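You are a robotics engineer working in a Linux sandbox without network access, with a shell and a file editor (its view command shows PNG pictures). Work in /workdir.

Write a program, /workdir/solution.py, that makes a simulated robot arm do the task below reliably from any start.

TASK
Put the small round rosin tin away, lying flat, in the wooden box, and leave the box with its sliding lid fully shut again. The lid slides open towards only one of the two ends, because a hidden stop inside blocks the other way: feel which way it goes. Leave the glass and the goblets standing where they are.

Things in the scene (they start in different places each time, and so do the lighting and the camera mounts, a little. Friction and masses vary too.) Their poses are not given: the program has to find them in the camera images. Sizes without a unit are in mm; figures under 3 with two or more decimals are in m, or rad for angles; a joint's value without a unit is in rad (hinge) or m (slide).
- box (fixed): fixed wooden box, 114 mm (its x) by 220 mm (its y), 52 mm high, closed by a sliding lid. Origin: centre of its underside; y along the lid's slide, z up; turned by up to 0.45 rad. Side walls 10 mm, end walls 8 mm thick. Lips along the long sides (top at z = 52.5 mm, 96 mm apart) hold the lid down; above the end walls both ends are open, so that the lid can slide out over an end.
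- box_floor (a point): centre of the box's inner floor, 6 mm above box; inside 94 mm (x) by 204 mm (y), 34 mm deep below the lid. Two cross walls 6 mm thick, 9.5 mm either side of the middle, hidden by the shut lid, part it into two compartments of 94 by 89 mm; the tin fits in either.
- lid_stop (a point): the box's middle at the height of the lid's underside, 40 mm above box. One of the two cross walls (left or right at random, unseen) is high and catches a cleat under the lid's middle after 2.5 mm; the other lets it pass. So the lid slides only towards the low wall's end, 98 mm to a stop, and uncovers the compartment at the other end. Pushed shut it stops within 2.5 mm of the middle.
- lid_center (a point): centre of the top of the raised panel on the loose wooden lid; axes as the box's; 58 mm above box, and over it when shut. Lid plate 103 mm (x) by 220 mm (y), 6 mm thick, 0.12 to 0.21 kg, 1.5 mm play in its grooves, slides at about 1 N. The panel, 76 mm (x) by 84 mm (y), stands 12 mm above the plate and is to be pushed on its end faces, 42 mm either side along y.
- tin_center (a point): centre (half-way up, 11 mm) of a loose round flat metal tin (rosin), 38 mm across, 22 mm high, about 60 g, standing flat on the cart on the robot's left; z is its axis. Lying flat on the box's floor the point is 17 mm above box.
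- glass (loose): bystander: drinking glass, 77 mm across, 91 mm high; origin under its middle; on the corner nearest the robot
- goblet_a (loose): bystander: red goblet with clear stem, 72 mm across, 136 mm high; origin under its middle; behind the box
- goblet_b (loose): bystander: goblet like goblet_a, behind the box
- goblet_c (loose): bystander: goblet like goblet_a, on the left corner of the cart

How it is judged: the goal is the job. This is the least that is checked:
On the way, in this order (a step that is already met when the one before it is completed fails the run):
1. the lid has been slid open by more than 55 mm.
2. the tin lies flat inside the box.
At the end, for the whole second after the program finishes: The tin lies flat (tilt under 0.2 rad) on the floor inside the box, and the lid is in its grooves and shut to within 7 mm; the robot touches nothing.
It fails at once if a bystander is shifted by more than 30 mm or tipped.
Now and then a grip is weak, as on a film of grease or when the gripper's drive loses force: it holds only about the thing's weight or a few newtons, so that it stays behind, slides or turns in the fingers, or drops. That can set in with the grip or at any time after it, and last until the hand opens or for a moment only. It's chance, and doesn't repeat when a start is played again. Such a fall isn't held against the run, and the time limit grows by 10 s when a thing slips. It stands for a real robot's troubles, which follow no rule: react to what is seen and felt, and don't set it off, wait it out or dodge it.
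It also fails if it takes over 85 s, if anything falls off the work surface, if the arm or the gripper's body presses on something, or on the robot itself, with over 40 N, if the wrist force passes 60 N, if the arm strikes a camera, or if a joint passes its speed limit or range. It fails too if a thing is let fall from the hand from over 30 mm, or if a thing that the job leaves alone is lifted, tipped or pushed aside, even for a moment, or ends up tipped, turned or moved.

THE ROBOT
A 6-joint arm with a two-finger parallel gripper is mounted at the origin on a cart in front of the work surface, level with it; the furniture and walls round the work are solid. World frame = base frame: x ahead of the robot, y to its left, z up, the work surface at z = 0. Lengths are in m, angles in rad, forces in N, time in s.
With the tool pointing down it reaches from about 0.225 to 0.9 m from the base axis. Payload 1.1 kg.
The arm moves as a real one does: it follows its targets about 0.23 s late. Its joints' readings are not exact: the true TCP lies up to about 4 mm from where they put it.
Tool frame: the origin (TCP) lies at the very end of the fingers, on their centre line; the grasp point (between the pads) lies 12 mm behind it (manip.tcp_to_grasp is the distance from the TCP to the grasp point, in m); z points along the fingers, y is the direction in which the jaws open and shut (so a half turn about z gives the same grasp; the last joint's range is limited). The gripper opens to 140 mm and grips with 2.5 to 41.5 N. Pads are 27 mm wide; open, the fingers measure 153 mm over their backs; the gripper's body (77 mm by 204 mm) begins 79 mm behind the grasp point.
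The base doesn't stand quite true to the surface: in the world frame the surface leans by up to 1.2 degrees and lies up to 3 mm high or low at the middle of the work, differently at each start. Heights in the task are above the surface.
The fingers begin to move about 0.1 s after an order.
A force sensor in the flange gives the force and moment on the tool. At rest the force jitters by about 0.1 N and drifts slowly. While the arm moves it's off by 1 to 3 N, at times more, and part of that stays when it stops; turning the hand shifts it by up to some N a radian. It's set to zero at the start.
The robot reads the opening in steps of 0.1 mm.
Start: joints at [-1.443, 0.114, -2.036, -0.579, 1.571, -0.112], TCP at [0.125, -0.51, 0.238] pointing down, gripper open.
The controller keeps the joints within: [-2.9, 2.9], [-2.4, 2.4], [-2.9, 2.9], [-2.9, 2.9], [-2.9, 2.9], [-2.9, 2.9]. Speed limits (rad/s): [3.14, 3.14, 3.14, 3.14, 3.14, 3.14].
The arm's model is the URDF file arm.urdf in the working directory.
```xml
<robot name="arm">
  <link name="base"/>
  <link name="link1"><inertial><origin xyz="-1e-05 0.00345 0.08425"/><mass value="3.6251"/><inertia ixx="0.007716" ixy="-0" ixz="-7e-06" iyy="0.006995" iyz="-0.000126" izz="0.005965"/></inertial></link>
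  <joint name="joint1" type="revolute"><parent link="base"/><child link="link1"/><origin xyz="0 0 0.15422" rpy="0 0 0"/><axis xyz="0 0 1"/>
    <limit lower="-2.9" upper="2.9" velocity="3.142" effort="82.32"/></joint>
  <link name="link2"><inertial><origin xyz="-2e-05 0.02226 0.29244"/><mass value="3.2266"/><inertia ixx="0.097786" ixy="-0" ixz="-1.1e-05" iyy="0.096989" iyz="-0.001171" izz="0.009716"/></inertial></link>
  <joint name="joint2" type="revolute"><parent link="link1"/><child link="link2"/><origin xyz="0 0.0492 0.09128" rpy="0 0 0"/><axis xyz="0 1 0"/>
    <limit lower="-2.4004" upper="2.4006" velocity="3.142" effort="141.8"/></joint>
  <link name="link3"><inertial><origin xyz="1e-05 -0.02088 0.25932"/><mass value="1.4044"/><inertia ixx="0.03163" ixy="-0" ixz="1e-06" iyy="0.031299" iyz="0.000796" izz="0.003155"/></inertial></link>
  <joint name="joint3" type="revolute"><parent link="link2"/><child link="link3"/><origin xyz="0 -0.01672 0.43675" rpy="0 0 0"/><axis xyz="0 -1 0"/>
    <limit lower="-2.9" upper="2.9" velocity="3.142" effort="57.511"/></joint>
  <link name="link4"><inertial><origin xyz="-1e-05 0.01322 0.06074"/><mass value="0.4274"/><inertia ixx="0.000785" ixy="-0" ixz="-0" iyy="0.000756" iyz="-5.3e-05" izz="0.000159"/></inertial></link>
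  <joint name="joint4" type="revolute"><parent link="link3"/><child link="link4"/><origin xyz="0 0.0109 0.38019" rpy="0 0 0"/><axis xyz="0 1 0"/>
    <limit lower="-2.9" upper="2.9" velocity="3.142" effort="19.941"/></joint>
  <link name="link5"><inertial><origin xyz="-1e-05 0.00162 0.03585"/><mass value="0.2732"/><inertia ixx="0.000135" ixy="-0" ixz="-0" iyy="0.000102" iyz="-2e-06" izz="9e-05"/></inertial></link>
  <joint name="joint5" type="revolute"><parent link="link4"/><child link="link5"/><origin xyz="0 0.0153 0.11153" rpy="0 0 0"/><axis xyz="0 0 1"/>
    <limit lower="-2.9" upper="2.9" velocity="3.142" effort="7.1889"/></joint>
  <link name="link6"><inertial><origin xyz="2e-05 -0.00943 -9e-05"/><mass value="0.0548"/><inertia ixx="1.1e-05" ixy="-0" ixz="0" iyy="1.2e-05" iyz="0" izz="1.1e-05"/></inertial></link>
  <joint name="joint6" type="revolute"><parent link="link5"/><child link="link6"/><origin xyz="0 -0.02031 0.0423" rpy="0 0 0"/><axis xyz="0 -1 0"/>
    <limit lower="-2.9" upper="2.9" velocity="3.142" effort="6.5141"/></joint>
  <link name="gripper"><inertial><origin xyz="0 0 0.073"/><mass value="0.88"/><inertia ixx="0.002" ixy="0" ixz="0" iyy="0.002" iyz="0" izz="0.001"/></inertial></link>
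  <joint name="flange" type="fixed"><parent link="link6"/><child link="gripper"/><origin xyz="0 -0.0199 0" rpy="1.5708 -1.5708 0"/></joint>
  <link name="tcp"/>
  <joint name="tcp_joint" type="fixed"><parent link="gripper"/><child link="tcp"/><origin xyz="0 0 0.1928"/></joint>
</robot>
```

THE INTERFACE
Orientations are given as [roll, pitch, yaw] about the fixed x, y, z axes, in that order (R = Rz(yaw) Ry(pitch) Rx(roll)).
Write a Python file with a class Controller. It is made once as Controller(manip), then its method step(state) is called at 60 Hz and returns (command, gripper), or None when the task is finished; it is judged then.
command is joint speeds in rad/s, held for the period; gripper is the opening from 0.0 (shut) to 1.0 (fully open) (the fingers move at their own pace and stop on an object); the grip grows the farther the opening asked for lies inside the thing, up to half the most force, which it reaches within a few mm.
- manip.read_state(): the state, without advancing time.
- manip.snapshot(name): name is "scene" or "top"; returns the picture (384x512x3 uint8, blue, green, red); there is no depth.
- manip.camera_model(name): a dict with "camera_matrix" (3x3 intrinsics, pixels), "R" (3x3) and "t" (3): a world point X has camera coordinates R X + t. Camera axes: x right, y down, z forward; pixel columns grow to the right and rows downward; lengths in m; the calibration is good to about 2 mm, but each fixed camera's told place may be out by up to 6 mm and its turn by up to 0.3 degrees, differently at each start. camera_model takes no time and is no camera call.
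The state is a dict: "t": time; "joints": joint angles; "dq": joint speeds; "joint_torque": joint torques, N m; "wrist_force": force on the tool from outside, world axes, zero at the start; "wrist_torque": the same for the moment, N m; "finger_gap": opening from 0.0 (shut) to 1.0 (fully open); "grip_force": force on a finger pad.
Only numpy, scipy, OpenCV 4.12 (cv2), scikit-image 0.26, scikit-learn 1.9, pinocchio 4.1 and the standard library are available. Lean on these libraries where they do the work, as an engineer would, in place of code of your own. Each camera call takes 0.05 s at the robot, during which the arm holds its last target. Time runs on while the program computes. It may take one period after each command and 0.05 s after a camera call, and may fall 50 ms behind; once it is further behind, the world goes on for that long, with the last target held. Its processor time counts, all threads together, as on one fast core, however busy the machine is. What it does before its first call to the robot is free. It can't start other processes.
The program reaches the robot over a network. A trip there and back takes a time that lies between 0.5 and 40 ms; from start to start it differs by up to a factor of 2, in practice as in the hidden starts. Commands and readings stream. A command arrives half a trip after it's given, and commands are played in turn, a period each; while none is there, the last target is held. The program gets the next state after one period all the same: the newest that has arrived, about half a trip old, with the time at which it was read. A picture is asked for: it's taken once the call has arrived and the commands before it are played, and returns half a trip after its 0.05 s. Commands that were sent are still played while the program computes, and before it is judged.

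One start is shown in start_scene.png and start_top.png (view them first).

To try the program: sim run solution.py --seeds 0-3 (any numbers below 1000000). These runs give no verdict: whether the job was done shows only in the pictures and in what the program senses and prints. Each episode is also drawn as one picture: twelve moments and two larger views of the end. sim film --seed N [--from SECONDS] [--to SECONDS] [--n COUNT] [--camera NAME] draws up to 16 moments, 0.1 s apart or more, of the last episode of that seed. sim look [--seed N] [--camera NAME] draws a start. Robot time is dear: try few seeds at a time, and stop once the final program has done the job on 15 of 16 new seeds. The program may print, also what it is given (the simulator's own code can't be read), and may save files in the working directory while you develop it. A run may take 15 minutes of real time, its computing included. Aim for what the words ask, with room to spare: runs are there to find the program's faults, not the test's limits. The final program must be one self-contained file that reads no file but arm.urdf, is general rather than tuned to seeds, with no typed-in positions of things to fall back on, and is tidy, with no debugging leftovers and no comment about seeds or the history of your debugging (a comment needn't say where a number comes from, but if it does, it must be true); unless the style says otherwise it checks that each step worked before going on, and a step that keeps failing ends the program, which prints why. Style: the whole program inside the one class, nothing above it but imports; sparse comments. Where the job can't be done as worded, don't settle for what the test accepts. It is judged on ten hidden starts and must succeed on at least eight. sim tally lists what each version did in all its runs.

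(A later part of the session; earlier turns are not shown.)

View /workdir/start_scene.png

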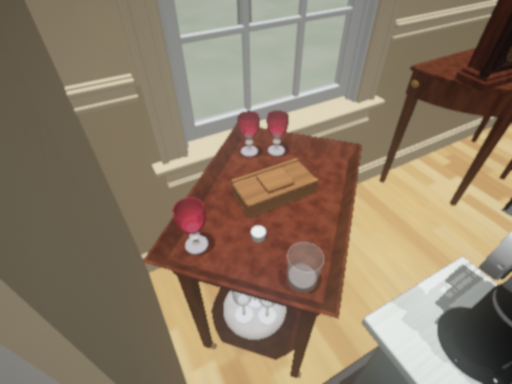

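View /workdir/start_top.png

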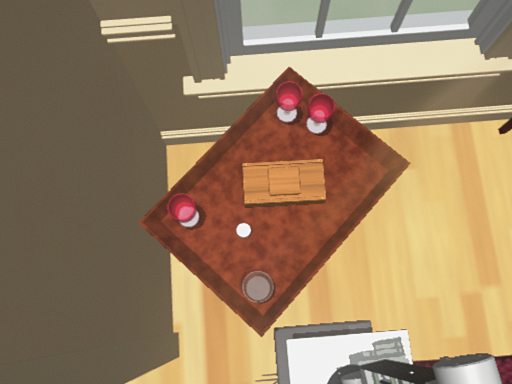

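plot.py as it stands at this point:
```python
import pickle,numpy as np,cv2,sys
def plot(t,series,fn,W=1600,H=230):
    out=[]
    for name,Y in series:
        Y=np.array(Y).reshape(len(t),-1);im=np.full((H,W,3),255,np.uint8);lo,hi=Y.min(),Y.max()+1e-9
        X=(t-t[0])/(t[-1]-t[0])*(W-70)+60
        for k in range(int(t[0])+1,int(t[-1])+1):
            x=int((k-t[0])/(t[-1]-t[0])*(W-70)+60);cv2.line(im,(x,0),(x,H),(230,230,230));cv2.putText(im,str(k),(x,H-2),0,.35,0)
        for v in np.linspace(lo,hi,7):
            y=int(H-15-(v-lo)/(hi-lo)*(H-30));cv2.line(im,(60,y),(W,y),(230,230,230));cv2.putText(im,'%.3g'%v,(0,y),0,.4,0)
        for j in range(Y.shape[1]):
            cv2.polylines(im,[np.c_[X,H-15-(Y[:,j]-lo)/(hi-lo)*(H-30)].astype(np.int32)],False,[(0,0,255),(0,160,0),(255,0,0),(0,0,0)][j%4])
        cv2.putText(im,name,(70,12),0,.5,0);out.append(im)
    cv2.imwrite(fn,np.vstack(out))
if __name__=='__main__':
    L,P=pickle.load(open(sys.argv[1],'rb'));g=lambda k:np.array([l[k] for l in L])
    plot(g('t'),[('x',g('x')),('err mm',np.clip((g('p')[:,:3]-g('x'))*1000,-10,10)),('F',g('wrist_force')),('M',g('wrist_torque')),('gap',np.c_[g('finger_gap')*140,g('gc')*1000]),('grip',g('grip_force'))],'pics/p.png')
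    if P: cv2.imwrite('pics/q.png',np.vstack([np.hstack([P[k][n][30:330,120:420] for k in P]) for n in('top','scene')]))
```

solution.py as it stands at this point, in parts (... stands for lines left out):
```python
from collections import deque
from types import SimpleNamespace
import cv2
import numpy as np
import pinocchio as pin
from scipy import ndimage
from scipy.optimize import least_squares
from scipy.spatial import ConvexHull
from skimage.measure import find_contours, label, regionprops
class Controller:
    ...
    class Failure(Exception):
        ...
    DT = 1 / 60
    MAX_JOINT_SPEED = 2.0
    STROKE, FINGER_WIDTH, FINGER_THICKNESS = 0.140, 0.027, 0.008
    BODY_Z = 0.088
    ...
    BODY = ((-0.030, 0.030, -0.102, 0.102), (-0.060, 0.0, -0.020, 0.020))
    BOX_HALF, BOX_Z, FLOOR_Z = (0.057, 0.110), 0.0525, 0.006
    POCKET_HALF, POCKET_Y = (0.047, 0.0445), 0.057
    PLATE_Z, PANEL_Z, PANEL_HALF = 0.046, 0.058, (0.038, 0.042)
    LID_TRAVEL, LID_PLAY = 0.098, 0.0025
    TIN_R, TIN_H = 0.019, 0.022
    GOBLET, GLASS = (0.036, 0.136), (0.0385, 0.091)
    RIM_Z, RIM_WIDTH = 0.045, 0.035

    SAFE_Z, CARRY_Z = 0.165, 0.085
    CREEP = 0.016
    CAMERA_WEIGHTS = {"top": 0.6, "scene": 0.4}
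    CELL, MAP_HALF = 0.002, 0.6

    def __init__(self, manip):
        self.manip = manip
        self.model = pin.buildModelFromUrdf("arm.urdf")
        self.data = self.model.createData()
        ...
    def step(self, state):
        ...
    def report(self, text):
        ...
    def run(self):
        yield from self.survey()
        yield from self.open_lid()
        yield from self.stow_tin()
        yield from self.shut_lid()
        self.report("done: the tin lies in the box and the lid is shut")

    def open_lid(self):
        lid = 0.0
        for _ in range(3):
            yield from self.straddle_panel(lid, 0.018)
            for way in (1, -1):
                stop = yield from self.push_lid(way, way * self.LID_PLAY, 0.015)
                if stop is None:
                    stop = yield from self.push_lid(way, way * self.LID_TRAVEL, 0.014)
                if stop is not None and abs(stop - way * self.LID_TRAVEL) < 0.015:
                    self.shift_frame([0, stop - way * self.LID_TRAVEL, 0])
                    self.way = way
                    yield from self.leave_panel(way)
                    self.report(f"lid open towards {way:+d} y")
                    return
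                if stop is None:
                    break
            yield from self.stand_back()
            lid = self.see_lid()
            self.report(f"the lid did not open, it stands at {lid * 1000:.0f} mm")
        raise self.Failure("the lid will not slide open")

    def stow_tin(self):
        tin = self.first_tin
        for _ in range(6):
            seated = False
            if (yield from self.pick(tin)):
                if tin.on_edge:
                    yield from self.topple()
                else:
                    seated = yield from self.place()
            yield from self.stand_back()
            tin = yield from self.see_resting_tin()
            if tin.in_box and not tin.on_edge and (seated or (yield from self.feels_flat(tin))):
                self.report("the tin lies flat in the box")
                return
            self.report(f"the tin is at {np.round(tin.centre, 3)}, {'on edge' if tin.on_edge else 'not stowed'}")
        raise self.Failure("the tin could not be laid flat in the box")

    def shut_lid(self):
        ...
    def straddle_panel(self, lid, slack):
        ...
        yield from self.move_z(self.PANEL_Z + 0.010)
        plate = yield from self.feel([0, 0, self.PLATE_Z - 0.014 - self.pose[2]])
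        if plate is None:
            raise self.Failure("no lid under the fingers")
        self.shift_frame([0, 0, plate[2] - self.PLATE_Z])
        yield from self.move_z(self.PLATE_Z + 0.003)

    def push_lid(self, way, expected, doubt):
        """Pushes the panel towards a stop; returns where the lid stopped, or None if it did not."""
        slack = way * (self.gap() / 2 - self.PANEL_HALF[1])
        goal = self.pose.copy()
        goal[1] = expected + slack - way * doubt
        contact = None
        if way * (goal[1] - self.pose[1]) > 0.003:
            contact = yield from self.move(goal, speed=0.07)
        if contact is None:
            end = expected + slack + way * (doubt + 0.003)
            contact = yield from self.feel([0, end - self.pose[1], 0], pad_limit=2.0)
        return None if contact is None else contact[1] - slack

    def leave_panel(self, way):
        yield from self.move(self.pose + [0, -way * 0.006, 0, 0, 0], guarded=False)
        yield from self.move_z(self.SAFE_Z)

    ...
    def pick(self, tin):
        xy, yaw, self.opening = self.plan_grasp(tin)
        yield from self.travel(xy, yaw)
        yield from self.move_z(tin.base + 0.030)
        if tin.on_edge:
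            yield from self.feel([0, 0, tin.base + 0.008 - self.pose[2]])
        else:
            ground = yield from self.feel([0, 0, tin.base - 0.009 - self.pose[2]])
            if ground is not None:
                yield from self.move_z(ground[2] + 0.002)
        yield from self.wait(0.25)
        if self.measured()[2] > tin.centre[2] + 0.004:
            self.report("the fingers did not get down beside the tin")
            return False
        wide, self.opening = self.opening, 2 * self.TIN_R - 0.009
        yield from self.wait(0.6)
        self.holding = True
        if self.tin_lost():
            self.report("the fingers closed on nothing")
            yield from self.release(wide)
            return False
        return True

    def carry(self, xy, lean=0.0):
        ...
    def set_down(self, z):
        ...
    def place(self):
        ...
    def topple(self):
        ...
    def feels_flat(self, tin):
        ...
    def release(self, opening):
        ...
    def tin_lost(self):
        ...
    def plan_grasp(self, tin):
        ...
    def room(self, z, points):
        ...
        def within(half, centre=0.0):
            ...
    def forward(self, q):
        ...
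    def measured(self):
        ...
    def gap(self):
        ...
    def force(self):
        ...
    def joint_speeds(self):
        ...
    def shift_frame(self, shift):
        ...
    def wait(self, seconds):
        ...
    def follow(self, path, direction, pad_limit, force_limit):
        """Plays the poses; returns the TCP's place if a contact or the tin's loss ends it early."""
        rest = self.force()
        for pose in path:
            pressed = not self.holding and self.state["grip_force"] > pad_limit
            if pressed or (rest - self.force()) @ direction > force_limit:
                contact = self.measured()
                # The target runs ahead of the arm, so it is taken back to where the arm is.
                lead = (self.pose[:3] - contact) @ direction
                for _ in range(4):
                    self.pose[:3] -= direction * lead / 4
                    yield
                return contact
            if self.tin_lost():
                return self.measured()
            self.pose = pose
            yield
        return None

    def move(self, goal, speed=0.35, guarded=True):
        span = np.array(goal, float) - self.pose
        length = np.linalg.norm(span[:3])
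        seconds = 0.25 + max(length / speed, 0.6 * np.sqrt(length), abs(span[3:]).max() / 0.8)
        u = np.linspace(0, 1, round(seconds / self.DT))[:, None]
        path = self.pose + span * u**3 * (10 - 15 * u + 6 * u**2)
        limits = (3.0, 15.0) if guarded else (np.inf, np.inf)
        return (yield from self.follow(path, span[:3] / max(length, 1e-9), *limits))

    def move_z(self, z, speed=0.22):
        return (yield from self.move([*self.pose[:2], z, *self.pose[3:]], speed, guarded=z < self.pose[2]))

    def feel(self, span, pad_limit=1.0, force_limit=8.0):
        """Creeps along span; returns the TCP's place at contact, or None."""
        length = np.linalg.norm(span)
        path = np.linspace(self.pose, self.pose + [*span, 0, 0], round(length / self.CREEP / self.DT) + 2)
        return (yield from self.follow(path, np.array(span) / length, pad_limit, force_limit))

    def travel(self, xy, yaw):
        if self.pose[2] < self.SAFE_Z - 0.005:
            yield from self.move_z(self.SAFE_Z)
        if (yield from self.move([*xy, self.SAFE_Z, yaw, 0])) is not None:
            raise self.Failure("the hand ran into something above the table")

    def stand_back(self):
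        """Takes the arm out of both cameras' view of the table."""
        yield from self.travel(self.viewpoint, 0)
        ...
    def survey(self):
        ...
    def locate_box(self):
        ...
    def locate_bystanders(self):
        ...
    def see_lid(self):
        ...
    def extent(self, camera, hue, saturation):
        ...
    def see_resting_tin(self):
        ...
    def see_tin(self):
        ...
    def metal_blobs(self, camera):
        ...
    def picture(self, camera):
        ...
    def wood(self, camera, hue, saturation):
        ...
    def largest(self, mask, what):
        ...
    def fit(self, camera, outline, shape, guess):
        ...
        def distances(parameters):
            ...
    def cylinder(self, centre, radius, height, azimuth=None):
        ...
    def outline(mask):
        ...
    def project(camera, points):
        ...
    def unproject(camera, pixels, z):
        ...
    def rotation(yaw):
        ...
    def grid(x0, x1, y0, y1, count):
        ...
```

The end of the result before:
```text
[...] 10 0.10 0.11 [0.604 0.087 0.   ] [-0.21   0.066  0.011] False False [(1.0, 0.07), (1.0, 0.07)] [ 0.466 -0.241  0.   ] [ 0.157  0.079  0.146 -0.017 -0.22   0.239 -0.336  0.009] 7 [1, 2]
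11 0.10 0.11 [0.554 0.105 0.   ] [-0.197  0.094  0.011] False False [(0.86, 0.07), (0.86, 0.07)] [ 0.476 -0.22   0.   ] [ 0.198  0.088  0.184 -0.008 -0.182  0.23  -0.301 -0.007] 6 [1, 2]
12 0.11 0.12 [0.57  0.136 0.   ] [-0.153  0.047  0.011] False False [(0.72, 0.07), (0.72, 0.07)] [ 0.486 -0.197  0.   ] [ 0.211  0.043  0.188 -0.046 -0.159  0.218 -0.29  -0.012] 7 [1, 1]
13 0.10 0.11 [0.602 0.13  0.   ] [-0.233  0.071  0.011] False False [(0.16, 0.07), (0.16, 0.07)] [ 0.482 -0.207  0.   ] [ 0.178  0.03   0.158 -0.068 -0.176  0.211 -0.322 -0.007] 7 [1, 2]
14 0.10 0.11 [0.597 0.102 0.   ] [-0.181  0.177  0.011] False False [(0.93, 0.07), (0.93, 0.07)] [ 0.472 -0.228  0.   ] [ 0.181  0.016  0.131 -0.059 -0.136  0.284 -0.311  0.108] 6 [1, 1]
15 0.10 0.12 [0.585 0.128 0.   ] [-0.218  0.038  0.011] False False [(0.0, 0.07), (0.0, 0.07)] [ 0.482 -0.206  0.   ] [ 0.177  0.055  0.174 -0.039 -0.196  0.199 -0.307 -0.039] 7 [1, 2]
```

```bash
cd /workdir; cat > devtail.py <<'E'

import pickle
Base=Controller
class Spy:
    def __init__(s,m,c): s.m=m;s.c=c;s.pics=[]
    def snapshot(s,n):
        im=s.m.snapshot(n); s.pics.append((s.c.state['t'],n,im)); return im
    def camera_model(s,n): return s.m.camera_model(n)
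class Controller(Base):
    def __init__(s,m):
        super().__init__(m); s.manip=Spy(m,s); s.log=[]
    def shift_frame(s,d):
        s.report('shift %s'%np.round(np.array(d)*1000,1)); super().shift_frame(d)
    def feel(s,span,**k):
        r=yield from super().feel(span,**k)
        s.report('  feel %s -> %s gap %.1f'%(np.sign(span),None if r is None else np.round(r*1000,1),s.gap()*1000)); return r
    def see_tin(s):
        t=super().see_tin(); s.report('  tin %s edge %s az %.2f box %s'%(np.round(t.centre*1000),t.on_edge,t.azimuth,t.in_box)); return t
    def see_lid(s):
        t=super().see_lid(); s.report('  lid %.1f'%(t*1000)); return t
    def step(s,st):
        r=super().step(st)
        if s.pose is not None: s.log.append(dict(st,p=s.pose.copy(),x=s.measured(),gc=s.opening,hold=s.holding))
        if r is None:
            k=int(s.manip.camera_model('top')['t'][0]*1e6); print('log',k)
            pickle.dump((s.log,s.manip.pics,s.cameras,s.frame.homogeneous),open('data/l%d.pkl'%k,'wb'))
        return r
E
cat > pl.py <<'E'
import sys,pickle,numpy as np,cv2
from plot import plot
L,P,C,F=pickle.load(open('data/l%s.pkl'%sys.argv[1],'rb'))
if len(sys.argv)>2: L=[l for l in L if float(sys.argv[2])<l['t']<float(sys.argv[3])]
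g=lambda k:np.array([l[k] for l in L])
plot(g('t'),[('x',np.clip(g('x'),-.25,.25)),('z',np.clip(np.c_[g('x')[:,2],g('p')[:,2]],-1,.07)),('F',g('wrist_force')),('gap',np.c_[g('finger_gap')*140,g('gc')*1000]),('grip',g('grip_force'))],'pics/p.png')
E
cat solution.py devtail.py > dev.py; sim run dev.py --seeds 0-2
```

```text
seed 0: ran (35.01 s, 0.12 s of it while the program computed)
  peaks (forces smoothed over 0.04 s; joint_speed as a share of its limit): {'wrist_N': 24.61, 'joint_speed': 0.44}
  printed:
      0.0 s    tin [-213.   62.   11.] edge False az 0.34 box False
      4.9 s    feel [ 0.  0. -1.] -> [ 0.9  0.5 48.7] gap 120.0
      4.9 s  shift [0.  0.  2.7]
      7.7 s    feel [0. 1. 0.] -> None gap 120.0
      9.9 s    feel [0. 1. 0.] -> [  0.9 114.2  49.9] gap 120.1
      9.9 s  shift [ 0.  -1.8  0. ]
     11.0 s  lid open towards +1 y
     14.9 s    feel [ 0.  0. -1.] -> [-212.    63.2    1.7] gap 69.9
     21.3 s    feel [ 0.  0. -1.] -> [  1.3 -56.5   7.9] gap 37.2
     23.9 s    tin [  2. -57.  17.] edge False az 0.27 box True
     24.2 s    tin [  2. -57.  17.] edge False az 0.27 box True
     24.2 s  the tin lies flat in the box
     24.2 s    lid 98.7
     28.3 s    feel [ 0.  0. -1.] -> [ 0.9 99.5 46.6] gap 108.0
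     28.3 s  shift [0.  0.  0.6]
     31.1 s    feel [ 0. -1.  0.] -> [  1.  -14.4  50.3] gap 108.1
     33.6 s    lid -2.9
     33.6 s  done: the tin lies in the box and the lid is shut
    log 218501
seed 1: ran (34.18 s, 0.06 s of it while the program computed)
  peaks (forces smoothed over 0.04 s; joint_speed as a share of its limit): {'wrist_N': 25.53, 'joint_speed': 0.46}
  printed:
      0.0 s    tin [-167.   89.   11.] edge False az -0.05 box False
      5.2 s    feel [ 0.  0. -1.] -> [ 1.   0.2 46.5] gap 120.0
      5.2 s  shift [0.  0.  0.5]
      7.9 s    feel [0. 1. 0.] -> None gap 120.0
      9.7 s    feel [0. 1. 0.] -> [  0.8 106.8  49.4] gap 120.1
      9.7 s  shift [ 0.  -9.2  0. ]
     10.8 s  lid open towards +1 y
     14.5 s    feel [ 0.  0. -1.] -> [-160.3   89.4    2.6] gap 70.0
     20.6 s    feel [ 0.  0. -1.] -> [  1.2 -56.9   8.4] gap 37.2
     23.2 s    tin [ -4. -58.  17.] edge False az -0.06 box True
     23.6 s    tin [ -4. -58.  17.] edge False az -0.06 box True
     23.6 s  the tin lies flat in the box
     23.6 s    lid 96.1
     27.6 s    feel [ 0.  0. -1.] -> [ 0.9 96.4 45.9] gap 108.0
     27.6 s  shift [ 0.   0.  -0.1]
     30.4 s    feel [ 0. -1.  0.] -> [  0.9 -13.8  49.6] gap 108.1
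     32.8 s    lid -2.2
     32.8 s  done: the tin lies in the box and the lid is shut
    log 232638
seed 2: ran (35.53 s, 0.11 s of it while the program computed)
  peaks (forces smoothed over 0.04 s; joint_speed as a share of its limit): {'wrist_N': 26.16, 'joint_speed': 0.45}
  printed:
      0.0 s    tin [-188.   84.   11.] edge False az 0.49 box False
      5.1 s    feel [ 0.  0. -1.] -> [ 1.1  0.6 45.6] gap 120.0
      5.1 s  shift [ 0.   0.  -0.4]
      7.8 s    feel [0. 1. 0.] -> None gap 120.0
      9.8 s    feel [0. 1. 0.] -> [  0.9 109.2  49.9] gap 120.1
      9.8 s  shift [ 0.  -6.8  0. ]
     10.8 s  lid open towards +1 y
     15.6 s    feel [ 0.  0. -1.] -> [-187.    84.8    1.3] gap 70.0
     21.9 s    feel [ 0.  0. -1.] -> [  1.4 -56.4   7.4] gap 37.2
     24.6 s    tin [  0. -56.  17.] edge False az 0.15 box True
     24.9 s    tin [  0. -56.  17.] edge False az 0.15 box True
     24.9 s  the tin lies flat in the box
     24.9 s    lid 98.8
     28.9 s    feel [ 0.  0. -1.] -> [ 0.9 99.5 46.7] gap 108.0
     28.9 s  shift [0.  0.  0.7]
     31.7 s    feel [ 0. -1.  0.] -> [  1.  -14.3  50.2] gap 108.1
     34.2 s    lid -2.2
     34.2 s  done: the tin lies in the box and the lid is shut
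    log 218558
seed 0 drawn, picture: /workdir/pics/film_22_0.png
seed 1 drawn, picture: /workdir/pics/film_22_1.png
seed 2 drawn, picture: /workdir/pics/film_22_2.png
3 run
```

```bash
cd /workdir; python3 pl.py 218558
```

View /workdir/pics/p.png

View /workdir/pics/film_22_2.png

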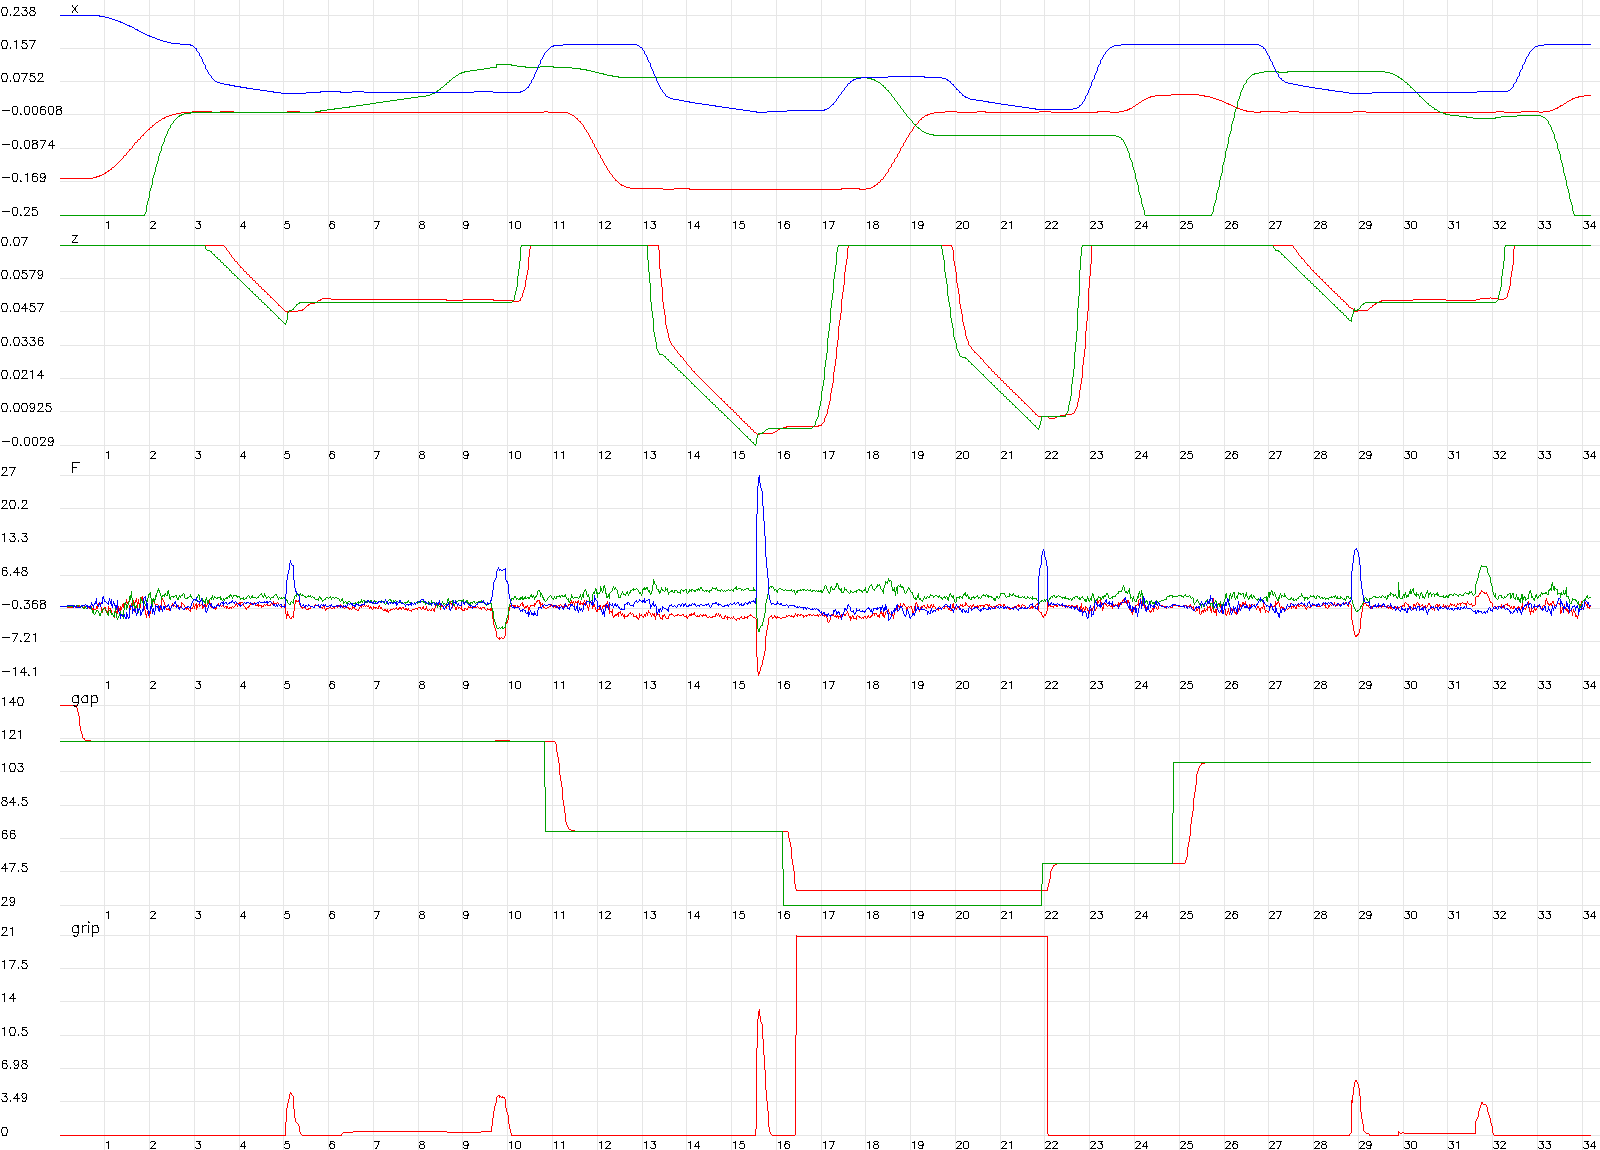

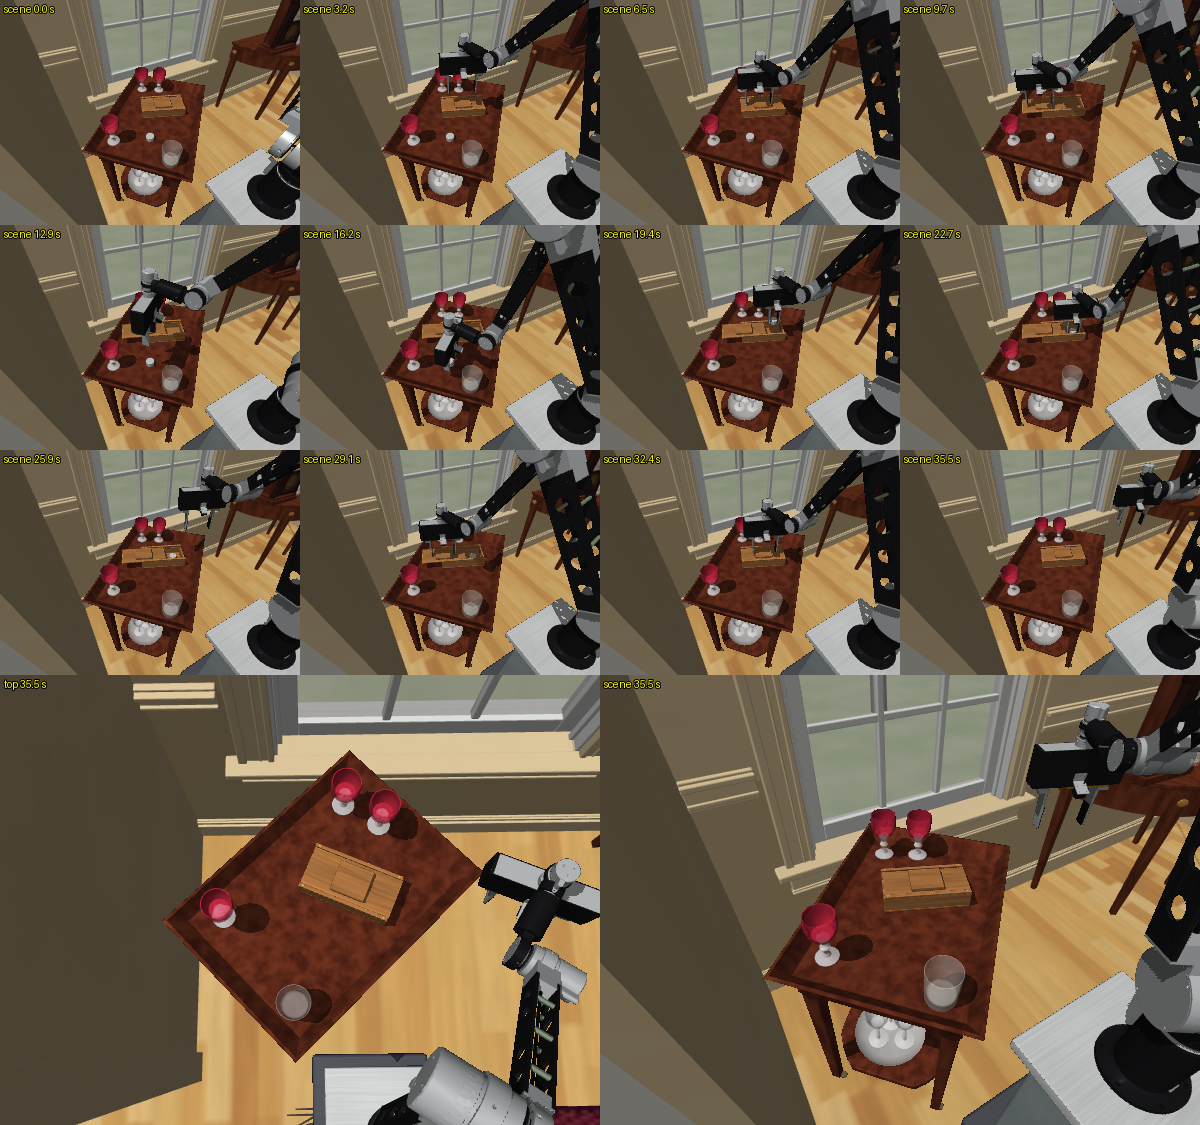

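```bash
cd /workdir; python3 - <<'E'
s=open('solution.py').read()
s=s.replace('''        yield from self.open_lid()
        yield from self.stow_tin()''','''        yield from self.open_lid()
        yield from self.feel_box_side()
        yield from self.stow_tin()''')
s=s.replace('''    def stow_tin(self):''','''    def feel_box_side(self):
        """The lid has given the box's y and z by touch; its near side gives x."""
        side = -self.BOX_HALF[0] - self.FINGER_WIDTH / 2
        self.opening = self.TIN_R
        yield from self.travel([side - 0.017, 0], 0, self.CARRY_Z)
        if (yield from self.move_z(self.BOX_Z - 0.012)) is not None:
            raise self.Failure("the fingers did not get down beside the box")
        contact = yield from self.feel([0.035, 0, 0], speed=0.012)
        if contact is None:
            raise self.Failure("the box's side is not where it was seen")
        self.shift_frame([contact[0] - side, 0, 0])
        yield from self.move(self.pose - [0.006, 0, 0, 0, 0], guarded=False)

    def stow_tin(self):''')
s=s.replace('''        yield from self.move(self.pose + [0, -way * 0.006, 0, 0, 0], guarded=False)
        yield from self.move_z(self.SAFE_Z)
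''','''        yield from self.move(self.pose + [0, -way * 0.006, 0, 0, 0], guarded=False)
        yield from self.move_z(self.CARRY_Z)
''')
s=s.replace('''    def travel(self, xy, yaw):
        if self.pose[2] < self.SAFE_Z - 0.005:
            yield from self.move_z(self.SAFE_Z)
        if (yield from self.move([*xy, self.SAFE_Z, yaw, 0])) is not None:''','''    def travel(self, xy, yaw, z=SAFE_Z):
        if self.pose[2] < z - 0.005:
            yield from self.move_z(z)
        if (yield from self.move([*xy, z, yaw, 0])) is not None:''')
s=s.replace("def feel(self, span, pad_limit=1.0, force_limit=8.0):","def feel(self, span, speed=0.016, pad_limit=1.0, force_limit=8.0):").replace("length / self.CREEP /","length / speed /").replace("    CREEP = 0.016\n","")
s=s.replace('''        yield from self.move_z(tin.base + 0.030)
        if tin.on_edge:
            yield from self.feel([0, 0, tin.base + 0.008 - self.pose[2]])
        else:
            ground = yield from self.feel([0, 0, tin.base - 0.009 - self.pose[2]])
            if ground is not None:
                yield from self.move_z(ground[2] + 0.002)
''','''        contact = yield from self.move_z(tin.centre[2] + 0.020)
        if contact is None:
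            contact = yield from self.feel([0, 0, tin.base + 0.008 - self.pose[2]], speed=0.020)
        if contact is None and not tin.on_edge:
            contact = yield from self.feel([0, 0, -0.016], speed=0.008)
        if contact is not None:
            yield from self.move_z(contact[2] + 0.002)
''')
open('solution.py','w').write(s)
E
cat > inj.py <<'E'

Base2=Controller
class Controller(Base2):
    done=False;n=0
    def feel_box_side(s):
        yield from super().feel_box_side()
        if WIDTH:
          for z in (0.0405,0.02):
            yield from s.travel([0,-s.way*.057],0); yield from s.move_z(z)
            for d in(1,-1):
                yield from s.move([d*.022,*s.pose[1:]]); yield from s.feel([d*.02,0,0],speed=.012); yield from s.move([0,*s.pose[1:]],guarded=False)
    def step(s,st):
        r=super().step(st)
        if r is None: return r
        k=int(s.manip.camera_model('top')['t'][0]*1e6)
        if s.holding and not s.done and s.measured()[2]>.07 and s.measured()[0]>XS[k%len(XS)]:
            s.done=True;s.n=12;s.report('INJECT at %s'%np.round(s.measured()*1000))
        if s.n>0:
            s.n-=1; return r[0],.041/.14
        return r
E
cat solution.py devtail.py inj.py > dev.py; printf 'WIDTH=True\nXS=[-.075]\n' >> dev.py;  sim run dev.py --seeds 3-4
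```

```text
seed 3: ran (61.84 s, 0.21 s of it while the program computed)
  peaks (forces smoothed over 0.04 s; joint_speed as a share of its limit): {'wrist_N': 15.66, 'joint_speed': 0.45}
  printed:
      0.0 s    tin [-163.  149.   11.] edge False az 0.26 box False
      5.1 s    feel [ 0.  0. -1.] -> [ 0.3  0.1 45. ] gap 120.0
      5.1 s  shift [ 0.  0. -1.]
      7.8 s    feel [0. 1. 0.] -> None gap 120.0
     10.1 s    feel [0. 1. 0.] -> [  0.2 114.   49. ] gap 120.1
     10.1 s  shift [ 0. -2.  0.]
     10.8 s  lid open towards +1 y
     13.5 s    feel [1. 0. 0.] -> [-72.    0.1  40.6] gap 19.0
     13.5 s  shift [-1.5  0.   0. ]
     17.6 s    feel [1. 0. 0.] -> [ 34.3 -57.   40.6] gap 19.0
     19.7 s    feel [-1.  0.  0.] -> [-35.  -57.   40.7] gap 19.0
     23.7 s    feel [1. 0. 0.] -> [ 33.5 -57.   20.1] gap 19.0
     25.7 s    feel [-1.  0.  0.] -> [-33.5 -57.   20.2] gap 19.0
     30.8 s    feel [ 0.  0. -1.] -> None gap 70.0
     32.2 s    feel [ 0.  0. -1.] -> [-163.   148.6   -1.3] gap 69.9
     35.5 s  INJECT at [-73.  37.  86.]
     36.0 s  the tin slipped out of the fingers
     38.2 s    tin [-21.  -5.  58.] edge False az -0.17 box False
     38.5 s    tin [-21.  -5.  58.] edge False az -0.17 box False
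     38.5 s  the tin is at [-0.021 -0.005  0.058], not stowed
     41.7 s    feel [ 0.  0. -1.] -> None gap 70.0
     43.3 s    feel [ 0.  0. -1.] -> [-20.4  -4.8  45.4] gap 69.9
     48.1 s    feel [ 0.  0. -1.] -> [  0.5 -56.9   7.2] gap 37.0
     50.7 s    tin [  3. -58.  17.] edge False az -0.03 box True
     51.0 s    tin [  3. -58.  17.] edge False az -0.03 box True
     51.0 s  the tin lies flat in the box
     51.0 s    lid 97.6
     55.0 s    feel [ 0.  0. -1.] -> [ 0.3 97.7 46.6] gap 108.0
     55.0 s  shift [0.  0.  0.6]
     57.8 s    feel [ 0. -1.  0.] -> [  0.3 -13.9  49.3] gap 108.1
     60.4 s    lid -3.0
     60.4 s  done: the tin lies in the box and the lid is shut
    log 196729
seed 4: ran (54.98 s, 0.14 s of it while the program computed)
  peaks (forces smoothed over 0.04 s; joint_speed as a share of its limit): {'wrist_N': 17.55, 'joint_speed': 0.44}
  printed:
      0.0 s    tin [-195.   49.   11.] edge False az 0.22 box False
      4.9 s    feel [ 0.  0. -1.] -> [ 0.3  0.2 50.1] gap 120.0
      4.9 s  shift [0.  0.  4.1]
      7.6 s    feel [0. 1. 0.] -> None gap 120.0
      9.9 s    feel [0. 1. 0.] -> [  0.3 114.2  49.3] gap 120.1
      9.9 s  shift [ 0.  -1.8  0. ]
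     10.6 s  lid open towards +1 y
     13.7 s    feel [1. 0. 0.] -> [-67.4   0.2  41. ] gap 19.0
     13.7 s  shift [3.1 0.  0. ]
     17.7 s    feel [1. 0. 0.] -> [ 34.  -56.8  41. ] gap 19.0
     19.9 s    feel [-1.  0.  0.] -> [-35.1 -56.9  41.1] gap 19.0
     23.8 s    feel [1. 0. 0.] -> [ 32.7 -56.8  20.5] gap 19.0
     25.8 s    feel [-1.  0.  0.] -> [-34.2 -56.9  20.5] gap 19.0
     30.5 s    feel [ 0.  0. -1.] -> None gap 70.0
     31.8 s    feel [ 0.  0. -1.] -> [-194.5   48.9    1. ] gap 69.9
     35.0 s  INJECT at [-74. -16.  86.]
     35.4 s  the tin slipped out of the fingers
     37.7 s    tin [ 29. -56.  17.] edge False az 0.09 box True
     38.0 s    tin [ 29. -56.  17.] edge False az 0.09 box True
     41.9 s    feel [ 0.  0. -1.] -> [ 25.4 -56.3  27.6] gap 0.4
     44.0 s  the tin lies flat in the box
     44.0 s    lid 97.0
     48.1 s    feel [ 0.  0. -1.] -> [ 0.3 97.2 45.2] gap 108.0
     48.1 s  shift [ 0.   0.  -0.8]
     50.8 s    feel [ 0. -1.  0.] -> [  0.3 -13.9  49.6] gap 108.1
     53.5 s    lid -2.6
     53.5 s  done: the tin lies in the box and the lid is shut
    log 230830
seed 3 drawn, picture: /workdir/pics/film_24_3.png
seed 4 drawn, picture: /workdir/pics/film_24_4.png
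2 run
```

```bash
cd /workdir; cat > inj2.py <<'E'

Base2=Controller
class Controller(Base2):
    done=False
    def place(s):
        if s.done: return (yield from super().place())
        s.done=True
        k=int(s.manip.camera_model('top')['t'][0]*1e6)
        x,y=XS[k]
        yield from s.carry([x,-s.way*y]); yield from s.wait(.3)
        s.report('INJECT %s'%((x,y),))
        yield from s.release(.045)
        return False
E
cat solution.py devtail.py inj2.py > dev.py; printf 'XS={219802:(-.061,.057),167245:(-.043,.057),254018:(0,.097),240122:(0.042,.05)}\n' >> dev.py;  sim run dev.py --seeds 5-8 | grep -v shift
```

```text
seed 5: ran (25.88 s)
  peaks (forces smoothed over 0.04 s; joint_speed as a share of its limit): {'wrist_N': 12.3, 'joint_speed': 0.45}
  printed:
      0.0 s    tin [-208.   73.   11.] edge False az 0.64 box False
      5.2 s    feel [ 0.  0. -1.] -> [ 0.3  0.2 45.6] gap 120.0
      6.9 s    feel [0. 1. 0.] -> [ 0.4 16.3 49.4] gap 120.1
      9.2 s    lid 1.6
      9.2 s  the lid did not open, it stands at 2 mm
     12.9 s    feel [ 0.  0. -1.] -> [ 0.4  1.9 46. ] gap 120.0
     14.6 s    feel [0. 1. 0.] -> [ 0.4 16.3 49.4] gap 120.1
     16.9 s    lid 1.7
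     16.9 s  the lid did not open, it stands at 2 mm
     20.6 s    feel [ 0.  0. -1.] -> [ 0.4  1.9 46. ] gap 120.0
     22.2 s    feel [0. 1. 0.] -> [ 0.4 16.3 49.4] gap 120.1
     24.5 s    lid 1.7
     24.5 s  the lid did not open, it stands at 2 mm
    Stopped at 24.5 s: the lid will not slide open
    log 219802
seed 6: ran (25.73 s)
  peaks (forces smoothed over 0.04 s; joint_speed as a share of its limit): {'wrist_N': 10.01, 'joint_speed': 0.44}
  printed:
      0.0 s    tin [-220.  125.   11.] edge False az 0.77 box False
      5.0 s    feel [ 0.  0. -1.] -> [ 1.   0.4 48.4] gap 120.0
      6.7 s    feel [0. 1. 0.] -> [ 1.1 17.  49.8] gap 120.1
      9.0 s    lid 1.9
      9.0 s  the lid did not open, it stands at 2 mm
     12.7 s    feel [ 0.  0. -1.] -> [ 1.   2.3 46. ] gap 120.0
     14.4 s    feel [0. 1. 0.] -> [ 1.1 17.1 49.8] gap 120.1
     16.7 s    lid 1.9
     16.7 s  the lid did not open, it stands at 2 mm
     20.4 s    feel [ 0.  0. -1.] -> [ 1.   2.3 46. ] gap 120.0
     22.1 s    feel [0. 1. 0.] -> [ 1.1 17.1 49.8] gap 120.1
     24.4 s    lid 2.1
     24.4 s  the lid did not open, it stands at 2 mm
    Stopped at 24.4 s: the lid will not slide open
    log 167245
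seed 7: ran (43.13 s, 0.12 s of it while the program computed)
  peaks (forces smoothed over 0.04 s; joint_speed as a share of its limit): {'wrist_N': 13.63, 'joint_speed': 0.45}
  printed:
      0.0 s    tin [-186.   65.   11.] edge False az 0.39 box False
      5.0 s    feel [ 0.  0. -1.] -> [ 0.5  0.3 48.7] gap 120.0
      7.7 s    feel [0. 1. 0.] -> None gap 120.0
      9.8 s    feel [0. 1. 0.] -> [  0.3 111.6  49.4] gap 120.1
     10.5 s  lid open towards +1 y
     13.4 s    feel [1. 0. 0.] -> [-69.6   0.2  41. ] gap 19.0
     18.0 s    feel [ 0.  0. -1.] -> None gap 70.0
     19.4 s    feel [ 0.  0. -1.] -> [-186.3   65.3   -0. ] gap 69.9
     23.6 s  INJECT (0, 0.097)
     25.8 s    tin [  4. -35.  17.] edge False az 0.17 box True
     26.1 s    tin [  4. -35.  17.] edge False az 0.17 box True
     30.1 s    feel [ 0.  0. -1.] -> [  4.8 -34.7  26.4] gap 0.4
     32.2 s  the tin lies flat in the box
     32.2 s    lid 98.7
     36.2 s    feel [ 0.  0. -1.] -> [ 0.3 99.  47. ] gap 108.0
     39.0 s    feel [ 0. -1.  0.] -> [  0.3 -14.4  49.8] gap 108.1
     41.7 s    lid -2.4
     41.7 s  done: the tin lies in the box and the lid is shut
    log 254018
seed 8: ran (26.32 s)
  peaks (forces smoothed over 0.04 s; joint_speed as a share of its limit): {'wrist_N': 10.33, 'joint_speed': 0.46}
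  printed:
      0.0 s    tin [-157.  103.   11.] edge False az 0.09 box False
      5.1 s    feel [ 0.  0. -1.] -> [ 0.5  0.1 46.8] gap 120.0
      7.0 s    feel [0. 1. 0.] -> [ 0.4 19.1 49.4] gap 120.1
      9.3 s    lid 2.1
      9.3 s  the lid did not open, it stands at 2 mm
     13.0 s    feel [ 0.  0. -1.] -> [ 0.5  2.2 46. ] gap 120.0
     14.8 s    feel [0. 1. 0.] -> [ 0.4 19.1 49.4] gap 120.1
     17.1 s    lid 2.3
     17.1 s  the lid did not open, it stands at 2 mm
     20.9 s    feel [ 0.  0. -1.] -> [ 0.5  2.4 46. ] gap 120.0
     22.7 s    feel [0. 1. 0.] -> [ 0.4 19.1 49.4] gap 120.1
     25.0 s    lid 2.3
     25.0 s  the lid did not open, it stands at 2 mm
    Stopped at 25.0 s: the lid will not slide open
    log 240122
seed 5 drawn, picture: /workdir/pics/film_28_5.png
seed 6 drawn, picture: /workdir/pics/film_28_6.png
seed 7 drawn, picture: /workdir/pics/film_28_7.png
seed 8 drawn, picture: /workdir/pics/film_28_8.png
4 run
```

```bash
cd /workdir; python3 - <<'E'
s=open('solution.py').read()
a=s.index("    def open_lid"); b=s.index("    def feel_box_side")
s=s[:a]+'''    def open_lid(self):
        lid = 0.0
        for _ in range(3):
            yield from self.straddle_panel(lid, 0.018)
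            way = int(np.sign(lid)) if abs(lid) > 0.008 else (yield from self.feel_free_way())
            stop = (yield from self.push_lid(way, way * self.LID_TRAVEL, 0.014)) if way else None
            yield from self.leave_panel(way or -1)
            if stop is not None and abs(stop - way * self.LID_TRAVEL) < 0.016:
                self.shift_frame([0, stop - way * self.LID_TRAVEL, 0])
                self.way = way
                self.report(f"the lid is open towards {way:+d} y")
                return
            yield from self.stand_back()
            lid = self.see_lid()
            self.report(f"the lid did not open, it stands at {lid * 1000:.0f} mm")
        raise self.Failure("the lid will not slide open")

'''+s[b:]
s=s.replace('''    def push_lid(''','''    def feel_free_way(self):
        """Tries the shut lid gently each way; 0 if both are blocked."""
        for way in (1, -1):
            if (yield from self.push_lid(way, way * self.LID_PLAY, 0.015)) is None:
                return way
        return 0

    def push_lid(''')
s=s.replace('''                # The target runs ahead of the arm, so it is taken back to where the arm is.
                lead = (self.pose[:3] - contact) @ direction
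                for _ in range(4):
                    self.pose[:3] -= direction * lead / 4
                    yield
                return contact
''','''                yield from self.unload(contact, direction)
                return contact
''')
s=s.replace('''    def move(self''','''    def unload(self, contact, direction):
        """The target runs ahead of the arm, so it is taken back to just short of the contact."""
        lead = (self.pose[:3] - contact) @ direction + 0.001
        for _ in range(4):
            self.pose[:3] -= direction * lead / 4
            yield
        for _ in range(30):
            if self.holding or self.state["grip_force"] < 0.5:
                break
            yield

    def move(self''')
open('solution.py','w').write(s)
E
cat solution.py devtail.py inj2.py > dev.py; printf 'XS={219802:(-.061,.057),167245:(-.043,.057),254018:(0,.097),240122:(0.042,.05)}\n' >> dev.py;  sim run dev.py --seeds 5,6,8 | grep -v shift
```

```text
seed 5: ran (54.76 s, 0.17 s of it while the program computed)
  peaks (forces smoothed over 0.04 s; joint_speed as a share of its limit): {'wrist_N': 13.81, 'joint_speed': 0.58}
  printed:
      0.0 s    tin [-208.   73.   11.] edge False az 0.64 box False
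      5.4 s    feel [ 0.  0. -1.] -> [ 0.3  0.2 45.6] gap 120.0
      7.6 s    feel [0. 1. 0.] -> [ 0.4 16.3 49.4] gap 120.0
     10.3 s    feel [ 0. -1.  0.] -> None gap 120.0
     13.4 s    feel [ 0. -1.  0.] -> [   0.5 -120.2   49.8] gap 120.0
     14.1 s  the lid is open towards -1 y
     17.5 s    feel [1. 0. 0.] -> [-69.8   0.2  41. ] gap 19.0
     21.7 s    feel [ 0.  0. -1.] -> None gap 70.0
     22.9 s    feel [ 0.  0. -1.] -> [-208.2   73.     2.1] gap 69.9
     26.4 s  INJECT (-0.061, 0.057)
     29.1 s    tin [-152.   58.   11.] edge False az 0.33 box False
     29.4 s    tin [-151.   58.   11.] edge False az 0.34 box False
     29.4 s  the tin is at [-0.151  0.058  0.011], not stowed
     33.1 s    feel [ 0.  0. -1.] -> None gap 70.0
     34.4 s    feel [ 0.  0. -1.] -> [-151.4   57.9    1.4] gap 69.9
     40.1 s    feel [ 0.  0. -1.] -> [ 0.6 57.3  9. ] gap 36.9
     43.1 s    tin [ 0. 57. 17.] edge False az 0.54 box True
     43.4 s    tin [ 0. 57. 17.] edge False az 0.54 box True
     43.4 s  the tin lies flat in the box
     43.4 s    lid -97.5
     47.3 s    feel [ 0.  0. -1.] -> [  0.3 -97.4  44.2] gap 108.0
     50.6 s    feel [0. 1. 0.] -> [ 0.4 14.5 49.4] gap 108.1
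     53.3 s    lid 1.7
     53.3 s  done: the tin lies in the box and the lid is shut
    log 219802
seed 6: ran (65.73 s, 0.1 s of it while the program computed)
  peaks (forces smoothed over 0.04 s; joint_speed as a share of its limit): {'wrist_N': 18.55, 'joint_speed': 0.44}
  printed:
      0.0 s    tin [-220.  125.   11.] edge False az 0.77 box False
      5.2 s    feel [ 0.  0. -1.] -> [ 1.   0.4 48.4] gap 120.0
      7.4 s    feel [0. 1. 0.] -> [ 1.1 17.1 49.8] gap 120.0
     10.0 s    feel [ 0. -1.  0.] -> None gap 120.0
     13.1 s    feel [ 0. -1.  0.] -> [   1.5 -119.1   50.3] gap 120.0
     13.8 s  the lid is open towards -1 y
     16.7 s    feel [1. 0. 0.] -> [-74.7   0.4  41.4] gap 19.0
     21.0 s    feel [ 0.  0. -1.] -> None gap 70.0
     22.2 s    feel [ 0.  0. -1.] -> [-215.   130.     3.3] gap 69.9
     25.9 s  INJECT (-0.043, 0.057)
     28.5 s    tin [-25.  68.  25.] edge True az 0.20 box True
     28.9 s    tin [-25.  68.  25.] edge True az 0.20 box True
     28.9 s  the tin is at [-0.025  0.068  0.025], on edge
     32.8 s    feel [ 0.  0. -1.] -> None gap 50.1
     37.8 s    feel [ 0.  0. -1.] -> [-140.7    0.4   17.7] gap 38.4
     40.6 s    tin [-115.    1.   11.] edge False az -0.03 box False
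     40.9 s    tin [-115.    1.   11.] edge False az 0.05 box False
     40.9 s  the tin is at [-0.115  0.001  0.011], not stowed
     44.3 s    feel [ 0.  0. -1.] -> None gap 70.0
     45.7 s    feel [ 0.  0. -1.] -> [-114.1    1.7    1.8] gap 70.0
     51.3 s    feel [ 0.  0. -1.] -> [ 1.6 57.7  8.7] gap 36.9
     54.2 s    tin [ 1. 57. 17.] edge False az 0.40 box True
     54.5 s    tin [ 1. 57. 17.] edge False az 0.40 box True
     54.5 s  the tin lies flat in the box
     54.5 s    lid -100.0
     58.3 s    feel [ 0.  0. -1.] -> [  1.2 -99.8  45.9] gap 108.0
     61.5 s    feel [0. 1. 0.] -> [ 1.  14.1 49.8] gap 108.1
     64.3 s    lid 1.8
     64.3 s  done: the tin lies in the box and the lid is shut
    log 167245
seed 8: ran (47.81 s, 0.13 s of it while the program computed)
  peaks (forces smoothed over 0.04 s; joint_speed as a share of its limit): {'wrist_N': 15.27, 'joint_speed': 0.46}
  printed:
      0.0 s    tin [-157.  103.   11.] edge False az 0.09 box False
      5.4 s    feel [ 0.  0. -1.] -> [ 0.5  0.1 46.8] gap 120.0
      7.7 s    feel [0. 1. 0.] -> [ 0.4 19.1 49.3] gap 120.0
     10.4 s    feel [ 0. -1.  0.] -> None gap 120.0
     13.4 s    feel [ 0. -1.  0.] -> [   0.7 -117.1   49.8] gap 120.0
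     14.1 s  the lid is open towards -1 y
     17.0 s    feel [1. 0. 0.] -> [-73.6   0.1  41. ] gap 19.0
     21.6 s    feel [ 0.  0. -1.] -> None gap 70.0
     23.1 s    feel [ 0.  0. -1.] -> [-157.   103.3    0.7] gap 70.0
     26.9 s  INJECT (0.042, 0.05)
     29.6 s    tin [-23.  60.  17.] edge False az 0.04 box True
     29.9 s    tin [-23.  60.  17.] edge False az 0.03 box True
     34.3 s    feel [ 0.  0. -1.] -> [-23.   60.5  27.8] gap 0.4
     36.7 s  the tin lies flat in the box
     36.7 s    lid -99.2
     40.3 s    feel [ 0.  0. -1.] -> [  0.4 -99.2  45.9] gap 108.0
     43.6 s    feel [0. 1. 0.] -> [ 0.3 14.2 49.3] gap 108.1
     46.4 s    lid 2.3
     46.4 s  done: the tin lies in the box and the lid is shut
    log 240122
seed 5 drawn, picture: /workdir/pics/film_31_5.png
seed 6 drawn, picture: /workdir/pics/film_31_6.png
seed 8 drawn, picture: /workdir/pics/film_31_8.png
3 run
```

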